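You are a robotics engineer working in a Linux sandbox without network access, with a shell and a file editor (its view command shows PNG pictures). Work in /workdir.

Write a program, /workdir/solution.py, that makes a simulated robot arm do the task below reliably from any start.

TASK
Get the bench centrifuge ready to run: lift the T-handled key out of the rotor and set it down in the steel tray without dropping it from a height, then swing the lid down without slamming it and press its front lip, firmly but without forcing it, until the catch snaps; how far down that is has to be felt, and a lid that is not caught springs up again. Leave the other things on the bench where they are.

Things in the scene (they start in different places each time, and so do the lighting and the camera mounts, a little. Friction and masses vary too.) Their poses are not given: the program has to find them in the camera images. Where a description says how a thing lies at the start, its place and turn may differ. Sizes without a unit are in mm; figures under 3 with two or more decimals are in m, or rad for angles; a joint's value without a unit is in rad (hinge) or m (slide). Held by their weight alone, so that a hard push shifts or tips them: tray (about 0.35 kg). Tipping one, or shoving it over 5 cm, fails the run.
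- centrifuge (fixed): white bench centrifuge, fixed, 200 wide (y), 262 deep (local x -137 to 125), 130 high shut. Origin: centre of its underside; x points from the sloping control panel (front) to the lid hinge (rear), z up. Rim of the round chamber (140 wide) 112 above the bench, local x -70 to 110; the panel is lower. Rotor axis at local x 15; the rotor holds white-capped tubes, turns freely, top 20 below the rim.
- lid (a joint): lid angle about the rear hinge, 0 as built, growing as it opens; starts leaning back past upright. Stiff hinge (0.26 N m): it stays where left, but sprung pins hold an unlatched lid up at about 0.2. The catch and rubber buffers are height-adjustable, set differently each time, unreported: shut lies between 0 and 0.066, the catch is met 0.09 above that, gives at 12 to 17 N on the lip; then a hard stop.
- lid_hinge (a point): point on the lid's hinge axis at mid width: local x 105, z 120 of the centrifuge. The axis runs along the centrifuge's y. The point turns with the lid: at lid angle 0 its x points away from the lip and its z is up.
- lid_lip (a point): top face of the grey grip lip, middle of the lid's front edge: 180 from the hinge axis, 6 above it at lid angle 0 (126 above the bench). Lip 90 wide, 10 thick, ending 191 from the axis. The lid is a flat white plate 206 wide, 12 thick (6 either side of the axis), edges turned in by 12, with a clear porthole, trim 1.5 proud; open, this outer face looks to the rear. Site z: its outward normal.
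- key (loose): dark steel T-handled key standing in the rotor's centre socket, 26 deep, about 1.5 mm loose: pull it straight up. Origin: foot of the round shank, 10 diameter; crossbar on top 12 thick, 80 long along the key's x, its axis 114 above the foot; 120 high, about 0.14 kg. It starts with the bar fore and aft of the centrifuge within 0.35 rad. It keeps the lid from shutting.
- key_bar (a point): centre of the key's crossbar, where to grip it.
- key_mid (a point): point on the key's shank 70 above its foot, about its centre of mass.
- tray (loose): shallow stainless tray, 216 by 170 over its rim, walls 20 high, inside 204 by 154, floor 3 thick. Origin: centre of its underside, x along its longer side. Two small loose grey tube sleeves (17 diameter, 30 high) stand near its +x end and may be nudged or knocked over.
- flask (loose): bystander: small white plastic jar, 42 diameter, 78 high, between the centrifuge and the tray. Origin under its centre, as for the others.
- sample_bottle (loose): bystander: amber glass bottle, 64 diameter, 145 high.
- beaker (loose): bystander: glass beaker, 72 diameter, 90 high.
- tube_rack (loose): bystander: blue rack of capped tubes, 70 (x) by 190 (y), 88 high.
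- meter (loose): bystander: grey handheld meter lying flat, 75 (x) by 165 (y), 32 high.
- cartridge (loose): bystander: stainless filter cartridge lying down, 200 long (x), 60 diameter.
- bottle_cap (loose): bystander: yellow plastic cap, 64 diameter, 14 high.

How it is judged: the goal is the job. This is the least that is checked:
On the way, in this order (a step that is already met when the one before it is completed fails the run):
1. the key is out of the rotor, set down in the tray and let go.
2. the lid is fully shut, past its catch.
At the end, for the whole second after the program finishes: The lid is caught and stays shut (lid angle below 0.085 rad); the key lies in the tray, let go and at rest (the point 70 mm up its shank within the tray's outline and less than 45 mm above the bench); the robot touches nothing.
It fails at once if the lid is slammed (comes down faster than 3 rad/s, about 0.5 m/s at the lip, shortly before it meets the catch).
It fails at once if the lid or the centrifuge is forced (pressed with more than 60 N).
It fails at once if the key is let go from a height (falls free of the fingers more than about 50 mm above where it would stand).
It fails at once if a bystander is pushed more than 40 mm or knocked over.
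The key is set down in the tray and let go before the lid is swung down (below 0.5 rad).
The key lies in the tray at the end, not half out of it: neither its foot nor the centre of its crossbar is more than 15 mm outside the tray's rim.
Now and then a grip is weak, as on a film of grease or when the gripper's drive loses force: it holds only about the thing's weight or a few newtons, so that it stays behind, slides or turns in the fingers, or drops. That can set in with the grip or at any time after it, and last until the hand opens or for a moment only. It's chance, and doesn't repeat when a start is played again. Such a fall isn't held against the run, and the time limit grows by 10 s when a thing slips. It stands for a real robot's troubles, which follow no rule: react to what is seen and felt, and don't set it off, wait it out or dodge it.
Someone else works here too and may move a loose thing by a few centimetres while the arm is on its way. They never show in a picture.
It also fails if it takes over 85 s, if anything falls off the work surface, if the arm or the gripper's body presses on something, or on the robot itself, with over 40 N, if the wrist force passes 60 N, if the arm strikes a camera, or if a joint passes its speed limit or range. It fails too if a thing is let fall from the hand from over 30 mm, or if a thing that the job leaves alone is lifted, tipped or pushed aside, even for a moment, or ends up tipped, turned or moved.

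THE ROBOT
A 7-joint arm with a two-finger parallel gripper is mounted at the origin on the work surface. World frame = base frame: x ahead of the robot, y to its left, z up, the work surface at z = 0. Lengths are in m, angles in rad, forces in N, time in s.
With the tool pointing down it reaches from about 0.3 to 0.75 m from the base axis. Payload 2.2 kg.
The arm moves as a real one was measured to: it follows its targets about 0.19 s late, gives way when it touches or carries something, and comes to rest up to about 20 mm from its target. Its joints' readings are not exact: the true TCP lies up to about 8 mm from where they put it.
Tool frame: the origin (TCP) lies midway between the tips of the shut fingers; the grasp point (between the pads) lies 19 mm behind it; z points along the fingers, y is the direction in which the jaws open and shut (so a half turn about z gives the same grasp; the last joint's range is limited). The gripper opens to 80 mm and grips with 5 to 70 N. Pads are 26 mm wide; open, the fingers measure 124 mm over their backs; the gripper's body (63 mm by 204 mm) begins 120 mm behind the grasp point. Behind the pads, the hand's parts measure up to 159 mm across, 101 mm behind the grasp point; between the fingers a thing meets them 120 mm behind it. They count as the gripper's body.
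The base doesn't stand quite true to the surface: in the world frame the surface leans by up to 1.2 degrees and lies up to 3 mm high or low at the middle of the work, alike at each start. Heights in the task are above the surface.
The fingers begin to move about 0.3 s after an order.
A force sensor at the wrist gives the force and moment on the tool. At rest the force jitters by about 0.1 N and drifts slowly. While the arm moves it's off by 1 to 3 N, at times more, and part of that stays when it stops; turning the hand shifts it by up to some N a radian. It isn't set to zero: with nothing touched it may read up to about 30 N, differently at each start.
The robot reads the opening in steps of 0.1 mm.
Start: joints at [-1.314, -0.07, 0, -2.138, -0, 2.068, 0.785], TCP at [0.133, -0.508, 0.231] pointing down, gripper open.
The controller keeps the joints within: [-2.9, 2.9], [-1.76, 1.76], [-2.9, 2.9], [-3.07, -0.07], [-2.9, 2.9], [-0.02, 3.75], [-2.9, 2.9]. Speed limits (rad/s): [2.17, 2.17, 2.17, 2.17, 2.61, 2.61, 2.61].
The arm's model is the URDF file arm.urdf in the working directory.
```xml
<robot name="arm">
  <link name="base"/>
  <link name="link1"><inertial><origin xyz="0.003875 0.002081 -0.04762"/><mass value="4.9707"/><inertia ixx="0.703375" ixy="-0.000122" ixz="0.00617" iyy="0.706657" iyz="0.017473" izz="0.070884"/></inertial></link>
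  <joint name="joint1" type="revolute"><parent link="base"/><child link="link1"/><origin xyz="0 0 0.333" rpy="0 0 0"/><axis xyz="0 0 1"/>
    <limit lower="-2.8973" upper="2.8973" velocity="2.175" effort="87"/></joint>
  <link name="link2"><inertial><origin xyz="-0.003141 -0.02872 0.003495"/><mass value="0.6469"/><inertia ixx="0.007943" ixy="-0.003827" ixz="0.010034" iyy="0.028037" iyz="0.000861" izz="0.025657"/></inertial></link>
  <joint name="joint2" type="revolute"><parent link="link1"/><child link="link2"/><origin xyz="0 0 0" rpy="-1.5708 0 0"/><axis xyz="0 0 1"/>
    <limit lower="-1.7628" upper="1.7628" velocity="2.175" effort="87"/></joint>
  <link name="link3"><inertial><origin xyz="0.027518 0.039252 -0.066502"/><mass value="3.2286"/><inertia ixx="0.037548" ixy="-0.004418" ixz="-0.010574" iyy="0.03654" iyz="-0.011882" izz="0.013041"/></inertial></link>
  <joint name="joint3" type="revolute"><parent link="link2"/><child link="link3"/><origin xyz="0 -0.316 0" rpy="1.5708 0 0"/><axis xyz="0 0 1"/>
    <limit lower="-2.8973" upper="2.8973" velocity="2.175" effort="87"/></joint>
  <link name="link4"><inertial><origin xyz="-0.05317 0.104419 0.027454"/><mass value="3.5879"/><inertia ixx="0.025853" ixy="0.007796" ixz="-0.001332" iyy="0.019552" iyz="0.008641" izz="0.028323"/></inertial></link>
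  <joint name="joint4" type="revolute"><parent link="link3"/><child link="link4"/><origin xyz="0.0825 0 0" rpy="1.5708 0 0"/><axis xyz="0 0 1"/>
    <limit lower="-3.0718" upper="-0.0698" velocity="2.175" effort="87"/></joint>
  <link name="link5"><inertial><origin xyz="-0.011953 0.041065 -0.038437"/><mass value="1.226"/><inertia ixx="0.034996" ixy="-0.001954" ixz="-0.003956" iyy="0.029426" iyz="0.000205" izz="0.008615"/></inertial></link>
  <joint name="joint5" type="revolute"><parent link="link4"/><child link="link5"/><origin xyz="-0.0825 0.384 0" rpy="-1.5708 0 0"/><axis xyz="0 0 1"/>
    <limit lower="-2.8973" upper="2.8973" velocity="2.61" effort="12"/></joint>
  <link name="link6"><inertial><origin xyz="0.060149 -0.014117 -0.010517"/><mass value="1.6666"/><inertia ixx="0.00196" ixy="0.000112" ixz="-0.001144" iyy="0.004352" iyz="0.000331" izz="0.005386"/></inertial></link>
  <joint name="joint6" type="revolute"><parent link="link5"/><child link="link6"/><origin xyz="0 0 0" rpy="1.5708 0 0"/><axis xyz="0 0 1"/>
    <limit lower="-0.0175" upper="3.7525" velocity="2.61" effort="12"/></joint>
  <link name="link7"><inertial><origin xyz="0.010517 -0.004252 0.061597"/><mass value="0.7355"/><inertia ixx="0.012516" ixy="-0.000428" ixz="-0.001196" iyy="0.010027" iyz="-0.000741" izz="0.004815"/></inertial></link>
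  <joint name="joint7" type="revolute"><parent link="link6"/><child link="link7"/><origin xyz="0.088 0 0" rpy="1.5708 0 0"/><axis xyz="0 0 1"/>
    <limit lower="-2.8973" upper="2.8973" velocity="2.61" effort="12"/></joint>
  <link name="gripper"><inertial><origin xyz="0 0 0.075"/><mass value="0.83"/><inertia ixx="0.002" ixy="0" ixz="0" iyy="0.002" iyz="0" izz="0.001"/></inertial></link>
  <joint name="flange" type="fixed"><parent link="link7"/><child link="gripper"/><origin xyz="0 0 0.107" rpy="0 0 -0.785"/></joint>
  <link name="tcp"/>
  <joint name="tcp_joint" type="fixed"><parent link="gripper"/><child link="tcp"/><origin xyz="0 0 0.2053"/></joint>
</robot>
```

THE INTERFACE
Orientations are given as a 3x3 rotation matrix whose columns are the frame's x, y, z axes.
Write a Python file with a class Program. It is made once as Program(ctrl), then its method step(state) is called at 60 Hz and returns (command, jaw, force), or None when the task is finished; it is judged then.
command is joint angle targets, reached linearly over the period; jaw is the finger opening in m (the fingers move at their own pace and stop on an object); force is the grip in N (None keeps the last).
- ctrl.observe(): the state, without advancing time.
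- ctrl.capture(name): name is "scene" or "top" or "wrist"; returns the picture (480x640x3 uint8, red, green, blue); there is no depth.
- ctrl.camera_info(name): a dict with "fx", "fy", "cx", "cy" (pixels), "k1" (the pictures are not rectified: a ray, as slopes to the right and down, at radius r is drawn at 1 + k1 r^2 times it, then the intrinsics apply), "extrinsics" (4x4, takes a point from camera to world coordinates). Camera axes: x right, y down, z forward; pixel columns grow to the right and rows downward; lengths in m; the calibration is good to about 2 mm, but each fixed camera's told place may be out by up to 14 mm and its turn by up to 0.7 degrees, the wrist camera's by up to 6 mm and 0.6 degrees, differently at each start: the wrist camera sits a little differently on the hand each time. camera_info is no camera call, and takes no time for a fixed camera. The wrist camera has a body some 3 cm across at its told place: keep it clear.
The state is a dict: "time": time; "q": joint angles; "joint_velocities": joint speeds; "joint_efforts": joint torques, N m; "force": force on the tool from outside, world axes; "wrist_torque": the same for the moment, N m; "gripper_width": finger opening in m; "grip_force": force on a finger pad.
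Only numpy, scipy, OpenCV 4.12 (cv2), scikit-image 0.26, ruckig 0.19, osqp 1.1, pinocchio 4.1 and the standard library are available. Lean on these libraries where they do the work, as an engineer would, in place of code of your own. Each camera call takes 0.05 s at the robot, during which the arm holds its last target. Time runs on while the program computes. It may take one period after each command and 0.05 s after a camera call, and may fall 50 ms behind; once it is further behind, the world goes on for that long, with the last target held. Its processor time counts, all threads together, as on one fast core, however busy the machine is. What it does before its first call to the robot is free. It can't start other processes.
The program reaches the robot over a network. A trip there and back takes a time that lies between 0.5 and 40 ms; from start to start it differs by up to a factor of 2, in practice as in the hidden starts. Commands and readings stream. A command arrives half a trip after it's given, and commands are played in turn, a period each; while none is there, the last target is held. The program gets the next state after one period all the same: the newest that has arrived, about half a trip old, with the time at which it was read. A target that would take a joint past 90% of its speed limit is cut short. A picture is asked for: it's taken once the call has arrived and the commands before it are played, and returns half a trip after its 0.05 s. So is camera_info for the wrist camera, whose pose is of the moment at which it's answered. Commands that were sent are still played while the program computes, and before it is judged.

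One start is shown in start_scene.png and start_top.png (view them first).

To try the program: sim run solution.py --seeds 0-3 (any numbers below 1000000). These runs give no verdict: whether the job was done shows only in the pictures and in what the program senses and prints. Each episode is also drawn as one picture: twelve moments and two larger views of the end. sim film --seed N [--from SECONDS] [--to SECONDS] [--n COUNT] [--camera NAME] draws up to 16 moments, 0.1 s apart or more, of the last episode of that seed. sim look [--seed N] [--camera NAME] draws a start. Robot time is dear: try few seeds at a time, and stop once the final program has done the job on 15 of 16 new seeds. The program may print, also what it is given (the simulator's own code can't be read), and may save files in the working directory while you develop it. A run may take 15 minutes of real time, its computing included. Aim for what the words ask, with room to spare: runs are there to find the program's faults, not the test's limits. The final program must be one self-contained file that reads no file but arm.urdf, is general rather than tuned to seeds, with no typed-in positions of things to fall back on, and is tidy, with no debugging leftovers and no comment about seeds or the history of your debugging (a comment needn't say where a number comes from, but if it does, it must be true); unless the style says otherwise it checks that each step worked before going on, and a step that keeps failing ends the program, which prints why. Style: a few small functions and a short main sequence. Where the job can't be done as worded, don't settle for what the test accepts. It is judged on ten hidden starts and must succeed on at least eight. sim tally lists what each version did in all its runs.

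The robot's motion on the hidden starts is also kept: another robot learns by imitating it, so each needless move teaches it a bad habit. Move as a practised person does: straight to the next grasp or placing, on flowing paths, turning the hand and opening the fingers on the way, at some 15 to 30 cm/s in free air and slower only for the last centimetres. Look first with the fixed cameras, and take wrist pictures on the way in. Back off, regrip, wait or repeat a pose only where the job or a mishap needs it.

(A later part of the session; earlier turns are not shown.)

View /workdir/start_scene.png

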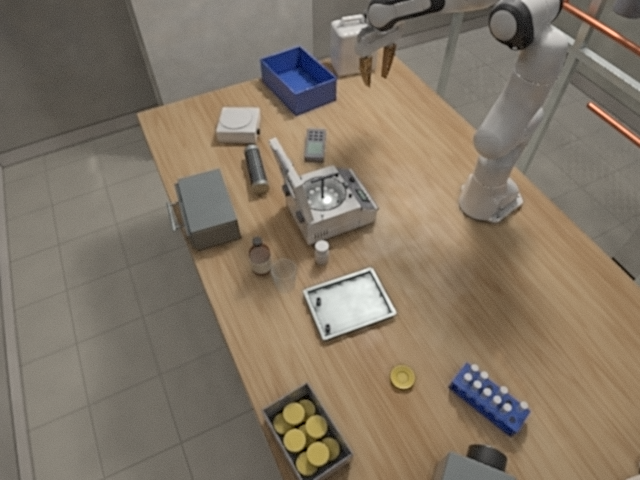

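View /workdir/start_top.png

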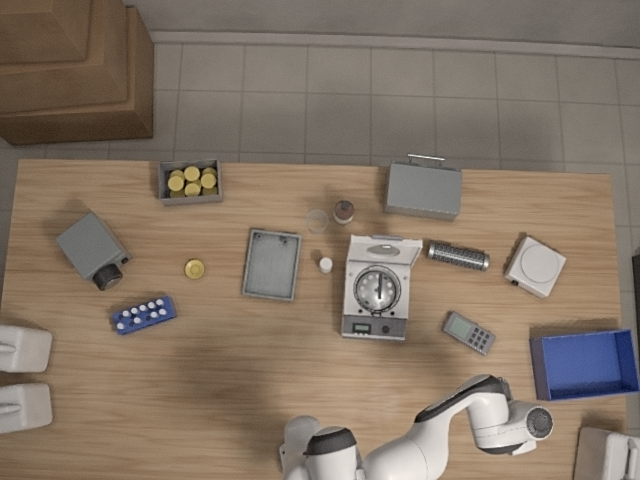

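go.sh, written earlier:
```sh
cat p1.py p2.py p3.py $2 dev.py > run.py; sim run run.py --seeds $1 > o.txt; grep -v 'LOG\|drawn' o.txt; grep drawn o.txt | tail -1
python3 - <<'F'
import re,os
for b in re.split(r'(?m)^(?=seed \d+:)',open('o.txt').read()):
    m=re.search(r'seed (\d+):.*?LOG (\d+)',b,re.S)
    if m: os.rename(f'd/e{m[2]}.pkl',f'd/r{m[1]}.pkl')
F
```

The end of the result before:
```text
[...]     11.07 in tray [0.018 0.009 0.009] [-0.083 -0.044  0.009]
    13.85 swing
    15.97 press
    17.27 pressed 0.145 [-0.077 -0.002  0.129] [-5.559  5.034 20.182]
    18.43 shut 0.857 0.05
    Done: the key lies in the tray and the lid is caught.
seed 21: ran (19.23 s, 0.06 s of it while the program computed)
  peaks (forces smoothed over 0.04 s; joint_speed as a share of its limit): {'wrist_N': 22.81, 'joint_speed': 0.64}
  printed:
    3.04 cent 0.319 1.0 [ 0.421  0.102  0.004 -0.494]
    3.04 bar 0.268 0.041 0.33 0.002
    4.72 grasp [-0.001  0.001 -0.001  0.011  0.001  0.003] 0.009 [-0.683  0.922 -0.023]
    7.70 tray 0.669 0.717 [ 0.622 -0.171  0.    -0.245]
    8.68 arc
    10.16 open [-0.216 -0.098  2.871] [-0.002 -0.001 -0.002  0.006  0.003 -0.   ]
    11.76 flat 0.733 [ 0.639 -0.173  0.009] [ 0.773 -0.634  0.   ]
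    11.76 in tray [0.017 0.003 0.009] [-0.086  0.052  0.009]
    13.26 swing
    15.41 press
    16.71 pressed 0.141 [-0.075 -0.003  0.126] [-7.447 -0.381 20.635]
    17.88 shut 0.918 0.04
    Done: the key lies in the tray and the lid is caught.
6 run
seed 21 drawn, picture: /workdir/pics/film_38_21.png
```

```bash
cd /workdir; ls -t d | head -8; python3 - <<'E'
from u import *
ims=[pickle.load(open(f'd/r{k}.pkl','rb'))[1][i][1][...,::-1] for k,i in ((16,3),(16,4),(18,3),(19,3),(21,3),(11,3))]
cv2.imwrite('m.png',np.vstack([np.hstack(ims[i:i+3]) for i in range(0,len(ims),3)]))
E
sim film --seed 1 --from 10.5 --to 19.5 --n 16 --camera wrist
```

View /workdir/m.png

View /workdir/pics/film_38_1.png

```text
r21.pkl
r19.pkl
r16.pkl
r18.pkl
r11.pkl
r2.pkl
r3.pkl
r1.pkl
picture: /workdir/pics/part_1_1.png
```

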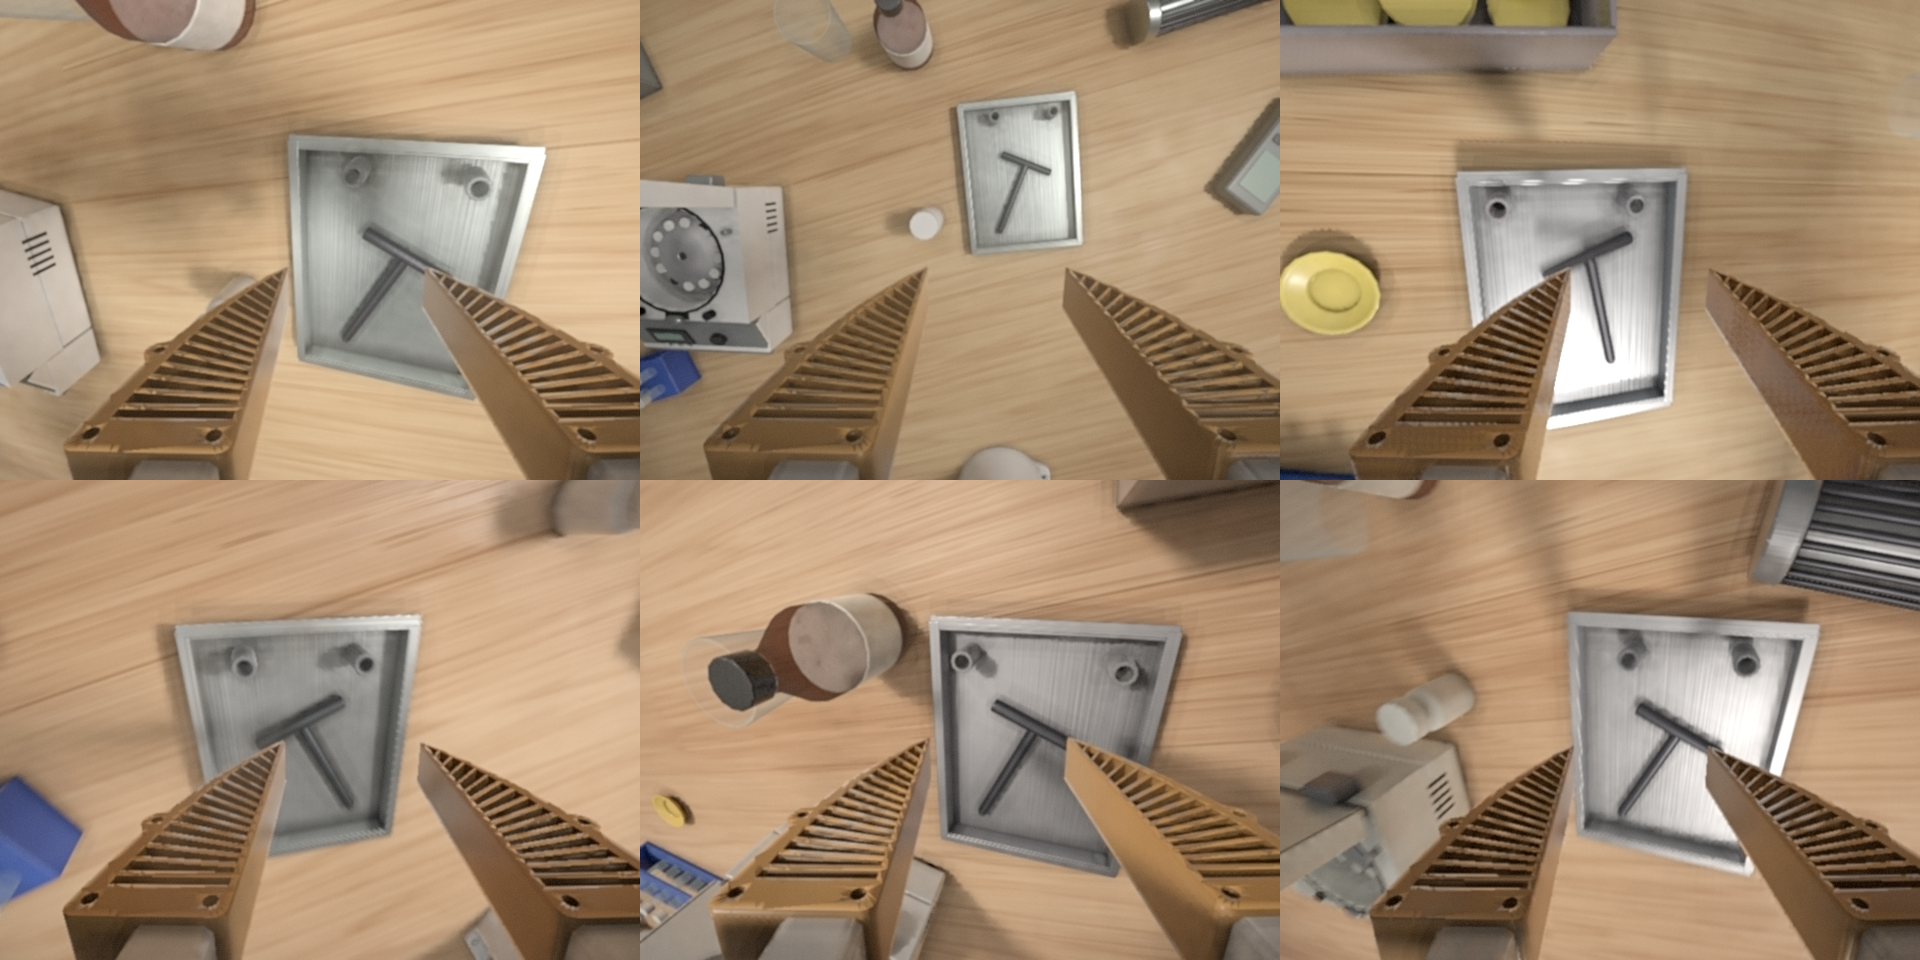

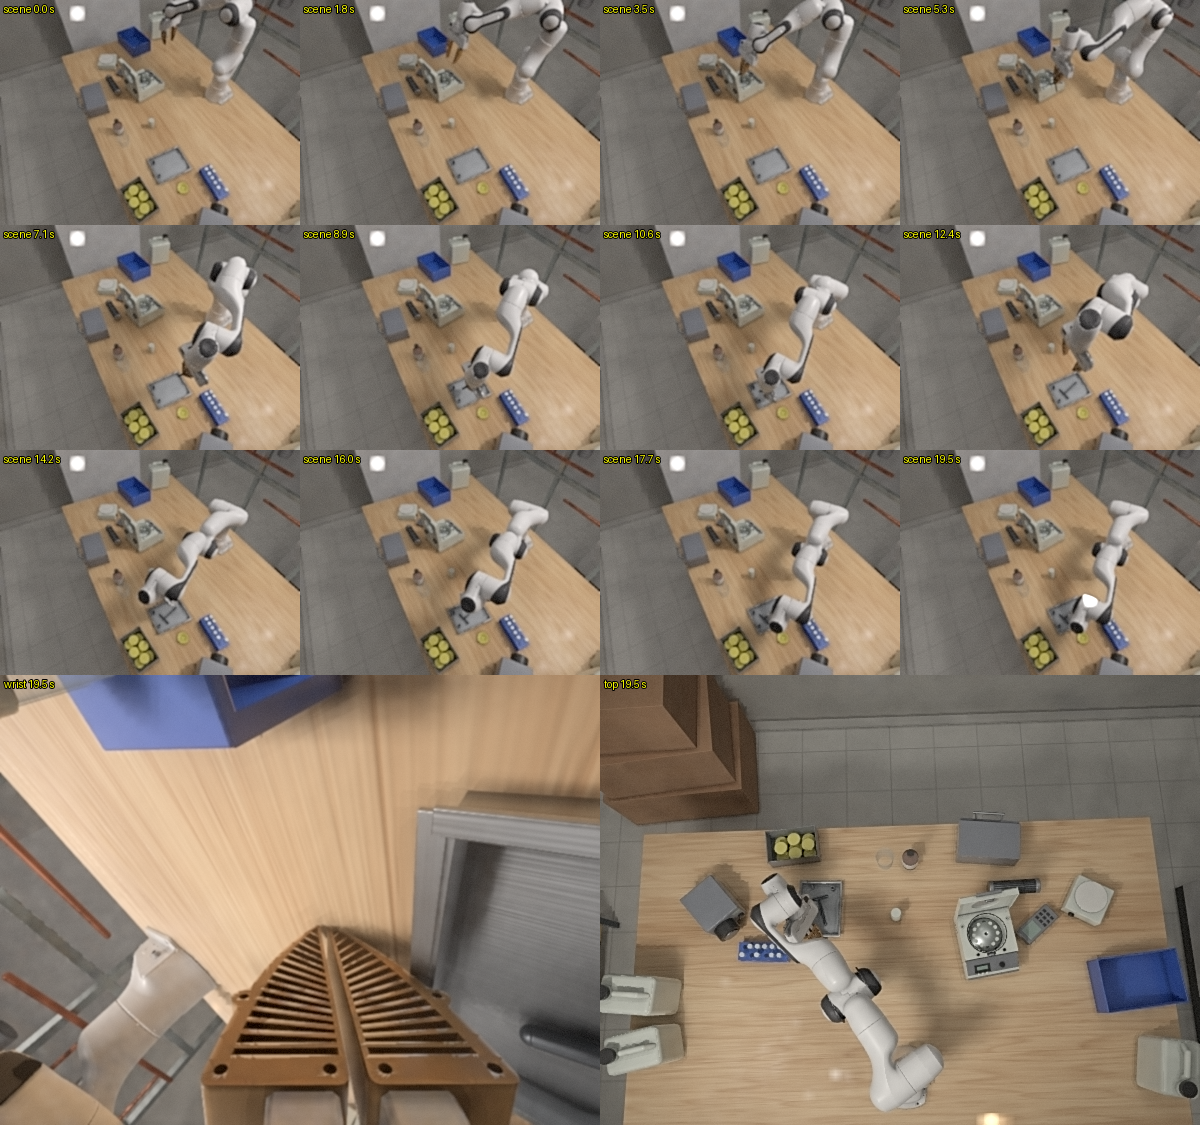

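View /workdir/pics/part_1_1.png

```bash
cd /workdir; sim film --seed 1 --from 12 --to 19.5 --n 9 --camera top; python3 sh.py 16 12 16.5 10
```

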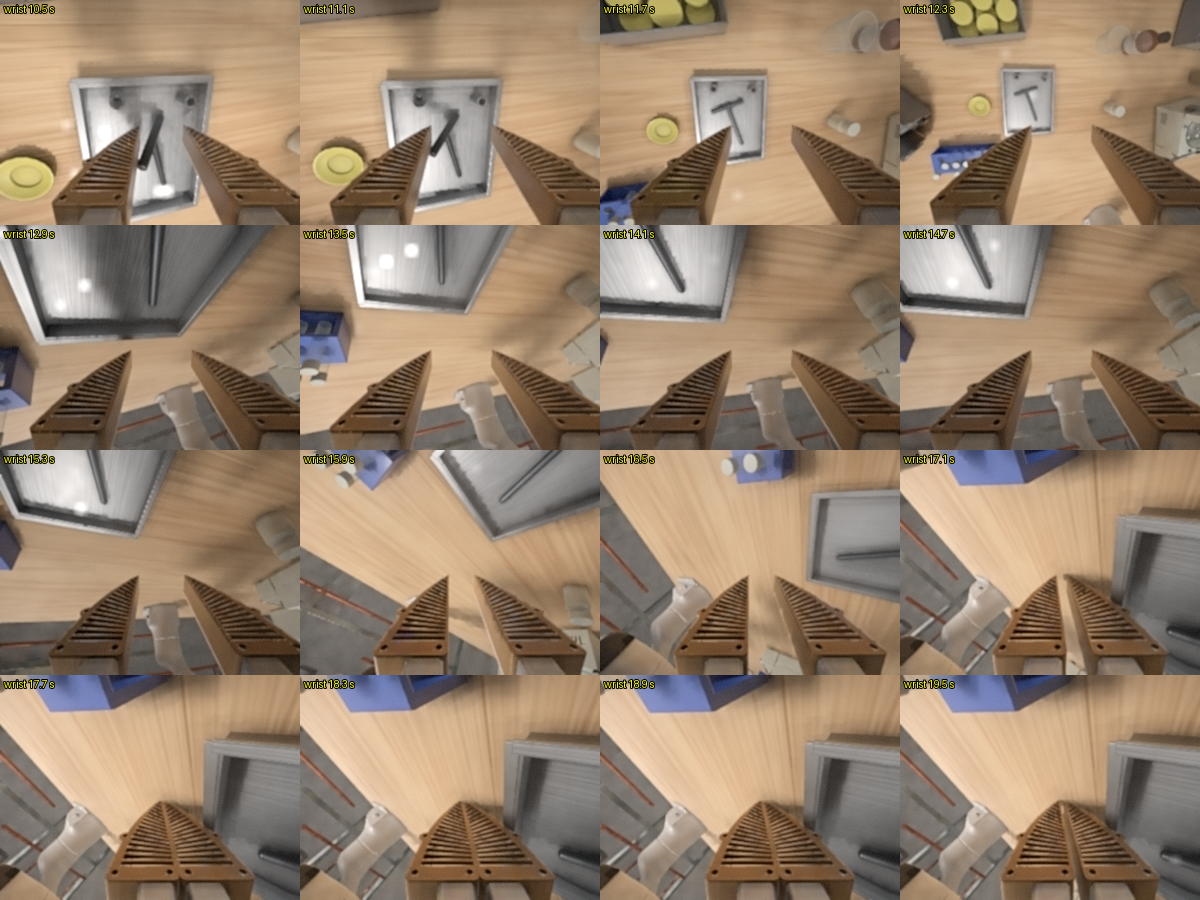

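```text
picture: /workdir/pics/part_2_1.png
12.06 [ 554. -175.  115.] [ 558.2 -174.5   53.2] [-0.6  0.8  0.4] w80.0 g0.0
12.22 [ 554. -175.  152.] [ 560.3 -172.2   92.2] [-0.7  0.1  1.8] w80.0 g0.0
12.45 [ 554. -175.  194.] [ 559.2 -170.1  141.2] [-0.9 -0.9  1.4] w80.0 g0.0
12.62 [ 554. -175.  240.] [ 557.5 -170.   175.2] [-1.2 -0.9 -0.1] w80.0 g0.0
12.78 [ 554. -175.  287.] [ 555.9 -171.5  216.9] [ 1.1 -1.3 -0.2] w80.0 g0.0
12.95 [ 553. -173.  324.] [ 555.1 -172.6  263. ] [-0.5  0.7 -0.1] w80.0 g0.0
13.12 [ 536. -157.  339.] [ 553.6 -172.6  306. ] [-0.7 -0.7  1. ] w80.0 g0.0
13.28 [ 513. -134.  340.] [ 544.4 -168.3  332.1] [ 1.1 -0.9  1.1] w80.0 g0.0
13.45 [ 492. -113.  340.] [ 540.5 -155.3  355.4] [-0.2 -1.1 -0.6] w80.0 g0.0
13.62 [ 486. -107.  340.] [ 528.  -129.9  389.2] [ 1.4 -1.   7.4] w80.0 g0.0
13.78 [ 486. -107.  340.] [ 487.9 -106.2  359.3] [-0.8  0.3  3.4] w80.0 g0.0
14.00 [ 486. -107.  340.] [ 474.9 -103.4  328. ] [-0.1 -1.2  0.6] w80.0 g0.0
14.17 [ 483. -117.  340.] [ 475.2 -103.5  326.6] [ 0.4 -1.3  2. ] w80.0 g0.0
14.33 [ 474. -147.  340.] [ 475.5 -109.3  329. ] [ 0.2 -0.2  1.5] w80.0 g0.0
14.50 [ 463. -183.  340.] [ 472.5 -131.6  333.1] [0.5 0.9 1.5] w80.0 g0.0
14.67 [ 457. -201.  340.] [ 465.8 -165.8  338. ] [ 0.1 -1.6  2.2] w80.0 g0.0
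14.83 [ 457. -203.  340.] [ 460.9 -195.1  341. ] [ 0.5 -1.7  1.6] w80.0 g0.0
15.00 [ 457. -203.  340.] [ 458.1 -206.5  340.2] [ 0.4 -1.9  2.1] w80.0 g0.0
15.72 [ 458. -201.  340.] [ 456.7 -206.4  339.3] [ 0.5 -1.2  2.1] w80.0 g0.0
15.89 [ 469. -183.  337.] [ 456.9 -205.9  339.3] [ 0.4 -1.3  2.2] w80.0 g0.0
16.06 [ 493. -147.  331.] [ 461.8 -195.1  339.2] [ 0.5 -2.1  2.2] w70.8 g0.0
16.23 [ 518. -109.  324.] [ 479.9 -166.5  336.3] [-0.8 -2.3  3. ] w54.3 g0.0
16.39 [543. -70. 318.] [ 505.2 -127.   329.8] [ 1.  -0.7  3. ] w37.7 g0.0
```

```bash
cd /workdir; cat > ed.py <<'E'
def ed(f,*pairs):
    s=open(f).read()
    for a,b in zip(pairs[::2],pairs[1::2]):
        assert s.count(a)==1,(f,a,s.count(a)); s=s.replace(a,b)
    open(f,'w').write(s)
E
python3 - <<'E'
from ed import ed
ed('p1.py','''def raised(''','''def within_reach(pose):
    """The hand pose, drawn in towards the shoulder if it would all but straighten the elbow."""
    axis = hand_matrix(pose[3:])[:, 2]
    wrist = pose[:3] - WRIST_TO_TIP * axis - SHOULDER
    outward = wrist - (wrist @ axis) * axis
    wrist -= WRIST_OFFSET * outward / np.linalg.norm(outward)
    return pose - np.r_[wrist, 0, 0, 0] * max(0, 1 - MAX_STRETCH / np.linalg.norm(wrist))


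def raised(''','''0.0, 0.0])

PICK''','''0.0, 0.0])
# Arm.
SHOULDER = np.array([0.0, 0.0, 0.333])
WRIST_TO_TIP, WRIST_OFFSET, MAX_STRETCH = 0.3123, 0.088, 0.702

PICK''','''        self.hidden[[0, -1]] = self.hidden[:, [0, -1]] = 1
''','''        self.hidden[[0, -1]] = self.hidden[:, [0, -1]] = 1

    def hide_tray_walls(self, tray):
        """Mark the tray's inner walls, whose dark corners look much like the key."""
        corners = np.array([(1, 1), (1, -1), (-1, -1), (-1, 1), (1, 1)])
        for i in range(4):
            wall = [np.r_[corner * (TRAY_HALF - inset), z] for corner in corners[i:i + 2]
                    for inset in (0.001, 0.012) for z in (TRAY_FLOOR, TRAY_RIM)]
            pixels = self.project(to_world(tray, wall))
            cv2.fillConvexPoly(self.hidden, cv2.convexHull(pixels.astype(np.int32)), 1)
''','best = (0.35, None)','best = (0.4, None)')
ed('p2.py','self.solve(self.target, self.joints)','self.solve(within_reach(self.target), self.joints)')
ed('p3.py','''        yield from arm.move(raised(arm.target, 0.2), 0.22, blend=0.07)
        score, key = find_flat_key(arm.look(), self''','''        yield from arm.move(raised(arm.target, 0.2), 0.22, blend=0.13)
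        clear = np.r_[to_world(self.tray, (0, 0, 0.23)), self.tray[3], 0, -0.1]
        yield from arm.move(clear, 0.22, blend=0.04)
        view = arm.look()
        view.hide_tray_walls(self.tray)
        score, key = find_flat_key(view, self''',
'''        yield from arm.move(np.r_[arm.target[:2], OVER_LID, arm.target[3:]], blend=0.04)
''','''        angles = (self.centrifuge[3], 0, -0.15)
        yield from arm.move(np.r_[arm.target[:2], OVER_LID, angles], blend=0.03)
''','self.centrifuge[3], 0, -0.1])','angles])',
'''            if len(views) < 2:''','''            tray = find_tray(views[-1], self.tray)
            self.tray = self.tray if tray is None else tray
            views[-1].hide_tray_walls(self.tray)
            if len(views) < 2:''','''                tray = find_tray(views[-1], self.tray)
                self.tray = self.tray if tray is None else tray
                return key''','                return key',
'''        try:
            next(self.steps)''','''        try:
            if np.linalg.norm(self.arm.force) > FORCE_LIMIT:
                raise Failure("the hand has run into something")
            next(self.steps)''')
ed('p1.py','PRESS_FORCES = (20.0, 26.0, 30.0)','PRESS_FORCES, FORCE_LIMIT = (21.0, 26.0, 29.0), 42.0')
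E
python3 - <<'E'
from u import *
for k in (2,11,18,19,21):
    log=pickle.load(open(f'd/r{k}.pkl','rb'))[0];q=np.array([l[0]['q'] for l in log]);print(k,q.min(0).round(2),q.max(0).round(2),log[q[:,3].argmax()][0]['time'])
E
cat > inj.py <<'E'

_P0=Program
class Program(_P0):
    t0=None
    def step(s,st):
        r=super().step(st)
        if r is None: return r
        if s.t0 is None and st['grip_force']>30:
            s.t0=st['time']; import json; s.dt=min(json.load(open('inj.json')),key=lambda e:np.hypot(e[0]-s.centrifuge[0],e[1]-s.centrifuge[1]))[2]
        if s.t0 and 0<st['time']-s.t0-s.dt<.2: return r[0],.018,r[2]
        return r
E
echo '[[0.45,-0.326,2.0],[0.437,0.209,0.85],[0.427,0.082,0.1],[0.541,0.312,1.3],[0.451,-0.26,2.9]]' > inj.json; bash go.sh 1,2,11,16,18 inj.py
```

```text
2 [-1.31 -1.   -0.   -2.84 -0.49  1.79  0.35] [ 0.64  0.62  0.   -1.63  0.19  2.44  2.24] 12.1833
11 [-1.31 -1.05 -0.   -2.87 -0.25  1.77  0.3 ] [ 0.33  0.62  0.   -1.62  0.19  2.73  1.44] 11.3
18 [-1.31 -0.47 -0.   -2.57 -0.24  1.71 -0.07] [ 0.6   0.95  0.   -1.04  0.37  2.64  1.42] 11.4583
19 [-1.31 -0.38 -0.   -2.44 -0.38  1.72  0.78] [ 0.52  0.5   0.   -1.36  0.    2.6   1.68] 13.6833
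21 [-1.31 -0.98 -0.   -2.83 -0.37  1.71  0.54] [ 0.48  0.83  0.   -1.25  0.25  2.67  1.97] 12.0583
seed 1: ran (29.32 s, 0.58 s of it while the program computed)
  peaks (forces smoothed over 0.04 s; joint_speed as a share of its limit): {'wrist_N': 27.48, 'joint_speed': 0.58}
  printed:
    1.85 cent 0.39 0.977 [ 0.45  -0.326  0.003  0.137]
    1.85 bar 0.275 0.031 -0.15 0.001
    3.39 grasp [ 0.002 -0.002 -0.001 -0.003  0.001  0.003] 0.009 [ 0.058 -0.03   0.405]
    The key slipped out of the fingers.
    7.97 tray 0.744 0.787 [ 0.607  0.312  0.    -0.064]
    9.12 tray 0.721 0.774 [ 0.606  0.309  0.    -0.064]
    9.12 bar 0.007 0.004 0.54 0.008
    9.12 bar 0.009 0.002 0.78 0.006
    9.12 flat 0.827 [0.665 0.168 0.006] [0.773 0.634 0.   ]
    9.12 flat 0.856 [0.648 0.166 0.05 ] [0.773 0.634 0.   ]
    9.12 flat 0.634 [0.624 0.164 0.112] [0.773 0.634 0.   ]
    9.12 flat 0.933 [0.664 0.166 0.006] [0.773 0.634 0.   ]
    9.12 flat 0.863 [0.648 0.156 0.05 ] [0.773 0.634 0.   ]
    9.12 flat 0.632 [0.626 0.143 0.112] [0.773 0.634 0.   ]
    9.12 fallen 0.663 [ 0.666  0.169 -0.001] [-0.634  0.771 -0.062] [ 0.774  0.632 -0.05 ]
    9.12 fallen 0.66 [0.664 0.169 0.005] [-0.639  0.769 -0.02 ] [ 0.769  0.639 -0.002]
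    9.12 fallen 0.66 [0.664 0.169 0.005] [-0.639  0.769 -0.023] [0.769 0.64  0.001]
    9.12 regrasp [0.635 0.144 0.001 0.685 0.    0.   ]
    14.85 regrasped [-0.    -0.002 -0.003  0.004 -0.003 -0.   ] 0.008 [ 0.607 -0.12   1.889]
    17.23 tray 0.649 0.956 [ 0.616  0.316  0.    -0.068]
    20.57 flat 1.0 [0.656 0.298 0.009] [ 0.995 -0.098  0.   ]
    20.57 in tray [ 0.042 -0.015  0.009] [-0.072 -0.012  0.009]
    22.96 swing
    24.94 press
    26.71 pressed 0.143 [-0.074  0.001  0.125] [-5.969  3.334 21.178]
    27.98 shut 0.48 0.03
    Done: the key lies in the tray and the lid is caught.
seed 2: ran (29.25 s, 0.6 s of it while the program computed)
  peaks (forces smoothed over 0.04 s; joint_speed as a share of its limit): {'wrist_N': 22.05, 'joint_speed': 0.67}
  printed:
    3.35 cent 0.339 0.961 [ 0.437  0.209 -0.    -0.453]
    3.35 bar 0.282 0.034 -0.09 0.001
    4.92 grasp [-0.001  0.001 -0.001  0.002 -0.001  0.003] 0.009 [ 0.554 -0.3    0.528]
    The key slipped out of the fingers.
    8.41 tray 0.605 0.675 [ 0.493 -0.27   0.    -0.28 ]
    9.55 tray 0.622 0.675 [ 0.493 -0.27   0.    -0.278]
    9.55 bar 0.058 0.01 0.39 -0.006
    9.55 bar 0.091 0.03 0.03 0.008
    9.55 flat 0.869 [ 0.401 -0.018  0.006] [0.471 0.882 0.   ]
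    9.55 flat 0.793 [0.407 0.002 0.05 ] [0.471 0.882 0.   ]
    9.55 flat 0.631 [0.403 0.026 0.112] [0.383 0.924 0.   ]
    9.55 flat 0.91 [ 0.403 -0.018  0.006] [0.471 0.882 0.   ]
    9.55 flat 0.892 [ 0.402 -0.007  0.05 ] [0.471 0.882 0.   ]
    9.55 flat 0.622 [0.394 0.006 0.112] [0.383 0.924 0.   ]
    9.55 fallen 0.779 [ 0.402 -0.02   0.001] [-0.896  0.437 -0.074] [0.426 0.896 0.129]
    9.55 fallen 0.771 [ 0.403 -0.019  0.005] [-0.894  0.443 -0.072] [0.429 0.89  0.153]
    9.55 fallen 0.779 [ 0.402 -0.02   0.001] [-0.897  0.437 -0.073] [0.422 0.892 0.159]
    9.55 regrasp [ 0.385 -0.056 -0.005  1.129  0.     0.   ]
    15.48 regrasped [ 0.     0.001  0.005  0.003 -0.003 -0.002] 0.008 [-0.078 -0.049  3.144]
    18.37 tray 0.714 0.49 [ 0.499 -0.269  0.    -0.274]
    21.71 flat 1.0 [ 0.543 -0.306  0.009] [ 0.957 -0.29   0.   ]
    21.71 in tray [ 0.052 -0.023  0.009] [-0.062 -0.021  0.009]
    23.40 swing
    25.45 press
    26.73 pressed 0.144 [-0.074 -0.002  0.129] [-7.003 -2.96  22.226]
    27.90 shut 0.92 0.03
    Done: the key lies in the tray and the lid is caught.
seed 11: ran (29.73 s, 1.59 s of it while the program computed)
  peaks (forces smoothed over 0.04 s; joint_speed as a share of its limit): {'wrist_N': 27.7, 'joint_speed': 0.91}
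  printed:
    2.83 cent 0.4 1.0 [ 0.427  0.082 -0.001 -0.196]
    2.83 bar 0.297 0.022 0.12 0.002
    4.47 grasp [ 0.002  0.001 -0.002  0.004  0.001  0.005] 0.009 [-1.073 -0.27   0.236]
    The key slipped out of the fingers.
    6.67 tray 0.487 1.0 [ 0.485 -0.276 -0.    -0.243]
    7.83 tray 0.624 0.672 [ 0.5   -0.283 -0.    -0.239]
    7.83 bar 0.115 0.042 -0.06 -0.008
    7.83 bar 0.104 0.028 0.24 -0.008
    7.83 flat 0.556 [0.368 0.045 0.006] [-0.995  0.098  0.   ]
    7.83 flat 0.594 [0.37  0.049 0.05 ] [-0.995  0.098  0.   ]
    7.83 flat 0.592 [0.517 0.056 0.112] [1. 0. 0.]
    7.83 flat 0.833 [0.539 0.071 0.006] [ 0.995 -0.098  0.   ]
    7.83 flat 0.868 [0.527 0.068 0.05 ] [ 0.995 -0.098  0.   ]
    7.83 flat 0.795 [0.508 0.066 0.112] [ 0.995 -0.098  0.   ]
    7.83 fallen 0.119 [0.516 0.065 0.082] [0.133 0.991 0.003] [ 0.987 -0.133  0.092]
    7.83 fallen 0.101 [ 0.551  0.071 -0.032] [0.1   0.995 0.013] [ 0.973 -0.095 -0.212]
    7.83 fallen 0.311 [0.489 0.061 0.143] [-0.033  0.951 -0.306] [ 0.871 -0.123 -0.476]
    9.40 tray 0.626 0.707 [ 0.486 -0.282 -0.    -0.234]
    9.40 bar 0.104 0.028 0.24 -0.008
    9.40 bar 0.102 0.027 -0.03 -0.008
    9.40 flat 0.833 [0.539 0.071 0.006] [ 0.995 -0.098  0.   ]
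    9.40 flat 0.868 [0.527 0.068 0.05 ] [ 0.995 -0.098  0.   ]
    9.40 flat 0.795 [0.508 0.066 0.112] [ 0.995 -0.098  0.   ]
    9.40 flat 0.681 [0.578 0.043 0.006] [ 0.995 -0.098  0.   ]
    9.40 flat 0.774 [0.557 0.047 0.05 ] [ 0.995 -0.098  0.   ]
    9.40 flat 0.857 [0.527 0.056 0.112] [ 0.995 -0.098  0.   ]
    9.40 fallen 0.069 [0.522 0.067 0.062] [0.076 0.955 0.286] [ 0.981 -0.122  0.148]
    9.40 fallen 0.536 [0.506 0.059 0.157] [0.153 0.983 0.101] [ 0.957 -0.122 -0.262]
    9.40 fallen 0.048 [ 0.549  0.072 -0.035] [ 0.203  0.909 -0.364] [ 0.963 -0.119  0.241]
    9.40 regrasp [ 0.467  0.064  0.167 -0.123 -0.015 -0.199]
    14.07 regrasped [-0.001  0.002 -0.015  0.005  0.004  0.002] 0.009 [ 1.141  3.846 -1.521]
    16.27 tray 0.618 0.976 [ 0.498 -0.27  -0.    -0.236]
    18.91 flat 0.552 [ 0.542 -0.154  0.009] [-0.098 -0.995  0.   ]
    18.91 in tray [0.015 0.123 0.009] [-0.     0.236  0.009]
    20.53 tray 0.599 0.862 [ 0.418 -0.289 -0.    -0.221]
    21.69 tray 0.724 0.818 [ 0.415 -0.29  -0.    -0.202]
    21.69 bar 0.048 0.01 0.18 -0.001
    21.69 bar 0.017 0.007 0.72 -0.003
    21.69 flat 0.967 [ 0.456 -0.252  0.006] [0.831 0.556 0.   ]
    21.69 flat 0.904 [ 0.457 -0.246  0.05 ] [0.831 0.556 0.   ]
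    21.69 flat 0.698 [ 0.455 -0.239  0.112] [0.831 0.556 0.   ]
    21.69 flat 0.89 [ 0.455 -0.253  0.006] [0.831 0.556 0.   ]
    21.69 flat 0.873 [ 0.452 -0.257  0.05 ] [0.831 0.556 0.   ]
    21.69 flat 0.693 [ 0.451 -0.258  0.112] [0.831 0.556 0.   ]
    21.69 fallen 0.729 [ 0.458 -0.249  0.006] [-0.511  0.786  0.348] [ 0.836  0.548 -0.009]
    21.69 fallen 0.748 [ 0.453 -0.253  0.006] [-0.528  0.841  0.118] [0.847 0.531 0.003]
    21.69 fallen 0.748 [ 0.453 -0.253  0.006] [-0.528  0.842  0.107] [ 0.845  0.533 -0.026]
    23.90 swing
    25.95 press
    27.22 pressed 0.143 [-0.074 -0.003  0.128] [-8.085 -1.997 21.753]
    28.38 shut 0.804 0.03
    Done: the key lies in the tray and the lid is caught.
seed 16: ran (39.93 s, 2.2 s of it while the program computed)
  peaks (forces smoothed over 0.04 s; joint_speed as a share of its limit): {'wrist_N': 6.27, 'joint_speed': 0.46}
  printed:
    3.65 cent 0.448 0.989 [ 0.541  0.312  0.003 -0.303]
    3.65 bar 0.254 0.03 0.18 0.001
    5.21 grasp [ 0.001  0.001 -0.001  0.005 -0.     0.004] 0.009 [0.103 0.152 0.987]
    The key slipped out of the fingers.
    9.12 tray 0.412 0.469 [ 0.527 -0.199 -0.    -0.15 ]
    10.28 tray 0.436 0.359 [ 0.528 -0.19  -0.    -0.153]
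    10.28 bar 0.073 0.04 0.63 0.006
    10.28 bar 0.055 0.011 0.06 0.005
    10.28 flat 0.835 [ 0.586 -0.024  0.006] [ 0.383 -0.924  0.   ]
    10.28 flat 0.861 [ 0.581 -0.011  0.05 ] [ 0.383 -0.924  0.   ]
    10.28 flat 0.666 [0.571 0.008 0.112] [ 0.383 -0.924  0.   ]
    10.28 flat 0.895 [ 0.585 -0.027  0.006] [ 0.383 -0.924  0.   ]
    10.28 flat 0.831 [ 0.576 -0.02   0.05 ] [ 0.383 -0.924  0.   ]
    10.28 flat 0.665 [ 0.561 -0.013  0.112] [ 0.29  -0.957  0.   ]
    10.28 fallen 0.705 [ 0.584 -0.028  0.007] [ 0.936  0.342 -0.081] [ 0.344 -0.939  0.013]
    10.28 fallen 0.705 [ 0.585 -0.028  0.007] [ 0.936  0.338 -0.099] [ 0.343 -0.939  0.035]
    10.28 fallen 0.705 [ 0.584 -0.028  0.007] [ 0.935  0.341 -0.095] [ 0.344 -0.939  0.019]
    10.28 regrasp [ 0.571  0.01   0.007 -1.219  0.     0.   ]
    16.00 regrasped [ 0.     0.001 -0.008 -0.001  0.002 -0.002] 0.008 [-0.248 -0.008  4.094]
    The key slipped out of the fingers.
    18.40 tray 0.326 0.609 [ 0.527 -0.198 -0.    -0.143]
    19.55 tray 0.49 0.484 [ 0.526 -0.186 -0.    -0.205]
    19.55 bar 0.062 0.025 -0.12 -0.005
    19.55 bar 0.077 0.012 0.21 -0.007
    19.55 flat 0.976 [ 0.582 -0.028  0.006] [ 0.383 -0.924  0.   ]
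    19.55 flat 0.87 [ 0.58  -0.018  0.05 ] [ 0.383 -0.924  0.   ]
    19.55 flat 0.667 [ 0.574 -0.008  0.112] [ 0.383 -0.924  0.   ]
    19.55 flat 0.987 [ 0.582 -0.028  0.006] [ 0.383 -0.924  0.   ]
    19.55 flat 0.894 [ 0.574 -0.029  0.05 ] [ 0.383 -0.924  0.   ]
    19.55 flat 0.668 [ 0.567 -0.028  0.112] [ 0.383 -0.924  0.   ]
    19.55 fallen 0.752 [ 0.582 -0.028  0.012] [ 0.922  0.368 -0.119] [ 0.384 -0.908  0.165]
    19.55 fallen 0.752 [ 0.582 -0.028  0.012] [ 0.922  0.368 -0.119] [ 0.384 -0.908  0.165]
    19.55 fallen 0.752 [ 0.582 -0.028  0.012] [ 0.923  0.378 -0.079] [ 0.386 -0.908  0.163]
    19.55 regrasp [ 0.567  0.008  0.005 -1.169  0.     0.   ]
    25.23 regrasped [-0.    -0.001 -0.006 -0.001  0.001 -0.004] 0.008 [-0.46   0.512  3.966]
    The key slipped out of the fingers.
    27.62 tray 0.333 0.5 [ 0.528 -0.199 -0.    -0.137]
    28.78 tray 0.485 0.609 [ 0.525 -0.186 -0.    -0.18 ]
    28.78 bar 0.063 0.019 -0.12 -0.006
    28.78 bar 0.047 0.012 0.21 -0.008
    28.78 flat 0.797 [ 0.582 -0.026  0.006] [ 0.471 -0.882  0.   ]
    28.78 flat 0.826 [ 0.574 -0.02   0.05 ] [ 0.383 -0.924  0.   ]
    28.78 flat 0.645 [ 0.573 -0.005  0.112] [ 0.471 -0.882  0.   ]
    28.78 flat 0.831 [ 0.578 -0.03   0.006] [ 0.383 -0.924  0.   ]
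    28.78 flat 0.832 [ 0.576 -0.027  0.05 ] [ 0.471 -0.882  0.   ]
    28.78 flat 0.644 [ 0.569 -0.026  0.112] [ 0.471 -0.882  0.   ]
    28.78 fallen 0.738 [ 0.579 -0.029  0.011] [ 0.909  0.409 -0.083] [ 0.417 -0.897  0.147]
    28.78 fallen 0.737 [ 0.578 -0.028  0.014] [0.867 0.455 0.203] [ 0.411 -0.884  0.224]
    28.78 fallen 0.737 [ 0.579 -0.028  0.012] [0.875 0.448 0.182] [ 0.411 -0.888  0.207]
    28.78 regrasp [ 0.562  0.007  0.005 -1.136  0.     0.   ]
    34.42 regrasped [ 0.    -0.001 -0.006 -0.002  0.001 -0.004] 0.008 [-0.232 -0.05   2.672]
    The key slipped out of the fingers.
    36.82 tray 0.331 0.562 [ 0.526 -0.196 -0.    -0.158]
    37.98 tray 0.491 0.469 [ 0.526 -0.188 -0.    -0.162]
    37.98 bar 0.065 0.018 -0.15 -0.006
    37.98 bar 0.067 0.011 0.18 -0.008
    37.98 flat 0.824 [ 0.576 -0.029  0.006] [ 0.471 -0.882  0.   ]
    37.98 flat 0.883 [ 0.574 -0.019  0.05 ] [ 0.471 -0.882  0.   ]
    37.98 flat 0.676 [ 0.57  -0.008  0.112] [ 0.471 -0.882  0.   ]
    37.98 flat 0.954 [ 0.575 -0.03   0.006] [ 0.471 -0.882  0.   ]
    37.98 flat 0.877 [ 0.569 -0.028  0.05 ] [ 0.471 -0.882  0.   ]
    37.98 flat 0.666 [ 0.562 -0.028  0.112] [ 0.471 -0.882  0.   ]
    37.98 fallen 0.742 [ 0.574 -0.03   0.011] [ 0.898  0.426 -0.11 ] [ 0.437 -0.89   0.126]
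    37.98 fallen 0.742 [ 0.574 -0.03   0.01 ] [ 0.897  0.425 -0.117] [ 0.438 -0.89   0.125]
    37.98 fallen 0.742 [ 0.574 -0.03   0.011] [ 0.899  0.431 -0.078] [ 0.438 -0.889  0.134]
    Stopped: the key would not stay in the fingers or in the tray
seed 18: ran (30.43 s, 0.6 s of it while the program computed)
  peaks (forces smoothed over 0.04 s; joint_speed as a share of its limit): {'wrist_N': 30.18, 'joint_speed': 0.65}
  printed:
    1.98 cent 0.374 0.976 [ 0.451 -0.26   0.006 -0.287]
    1.98 bar 0.295 0.027 0.27 0.002
    3.58 grasp [-0.002 -0.002 -0.003  0.002 -0.003  0.005] 0.009 [-0.576 -0.175  0.109]
    6.97 tray 0.684 0.571 [0.635 0.311 0.    0.023]
    The key slipped out of the fingers.
    9.27 tray 0.577 0.75 [ 0.637  0.308 -0.     0.039]
    10.43 tray 0.634 0.953 [ 0.637  0.308 -0.     0.033]
    10.43 bar 0.006 0.002 0.63 -0.005
    10.43 bar 0.016 0.005 0.63 -0.001
    10.43 flat 0.55 [0.743 0.205 0.006] [0.556 0.831 0.   ]
    10.43 flat 0.719 [0.725 0.219 0.05 ] [0.556 0.831 0.   ]
    10.43 flat 0.648 [0.705 0.242 0.112] [0.556 0.831 0.   ]
    10.43 flat 0.542 [0.744 0.204 0.006] [0.556 0.831 0.   ]
    10.43 flat 0.863 [0.725 0.211 0.05 ] [0.556 0.831 0.   ]
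    10.43 flat 0.696 [0.7   0.224 0.112] [0.556 0.831 0.   ]
    10.43 fallen 0.736 [0.741 0.201 0.012] [-0.792  0.545  0.274] [0.576 0.816 0.044]
    10.43 fallen 0.736 [0.742 0.201 0.012] [-0.778  0.548  0.308] [0.584 0.811 0.031]
    10.43 fallen 0.301 [0.7   0.22  0.116] [-0.817  0.503 -0.283] [0.321 0.803 0.502]
    10.43 regrasp [0.719 0.168 0.01  0.947 0.    0.   ]
    16.23 regrasped [-0.    -0.    -0.011  0.001 -0.002  0.   ] 0.008 [0.627 0.3   1.73 ]
    18.73 tray 0.549 0.711 [ 0.631  0.312 -0.     0.024]
    21.64 flat 0.71 [0.679 0.256 0.009] [-0. -1.  0.]
    21.64 in tray [ 0.047 -0.057  0.009] [0.049 0.057 0.009]
    24.07 swing
    26.17 press
    27.83 pressed 0.143 [-0.077  0.002  0.127] [-5.611  4.061 21.259]
    29.08 shut 0.823 0.05
    Done: the key lies in the tray and the lid is caught.
5 run
seed 18 drawn, picture: /workdir/pics/film_43_18.png
```

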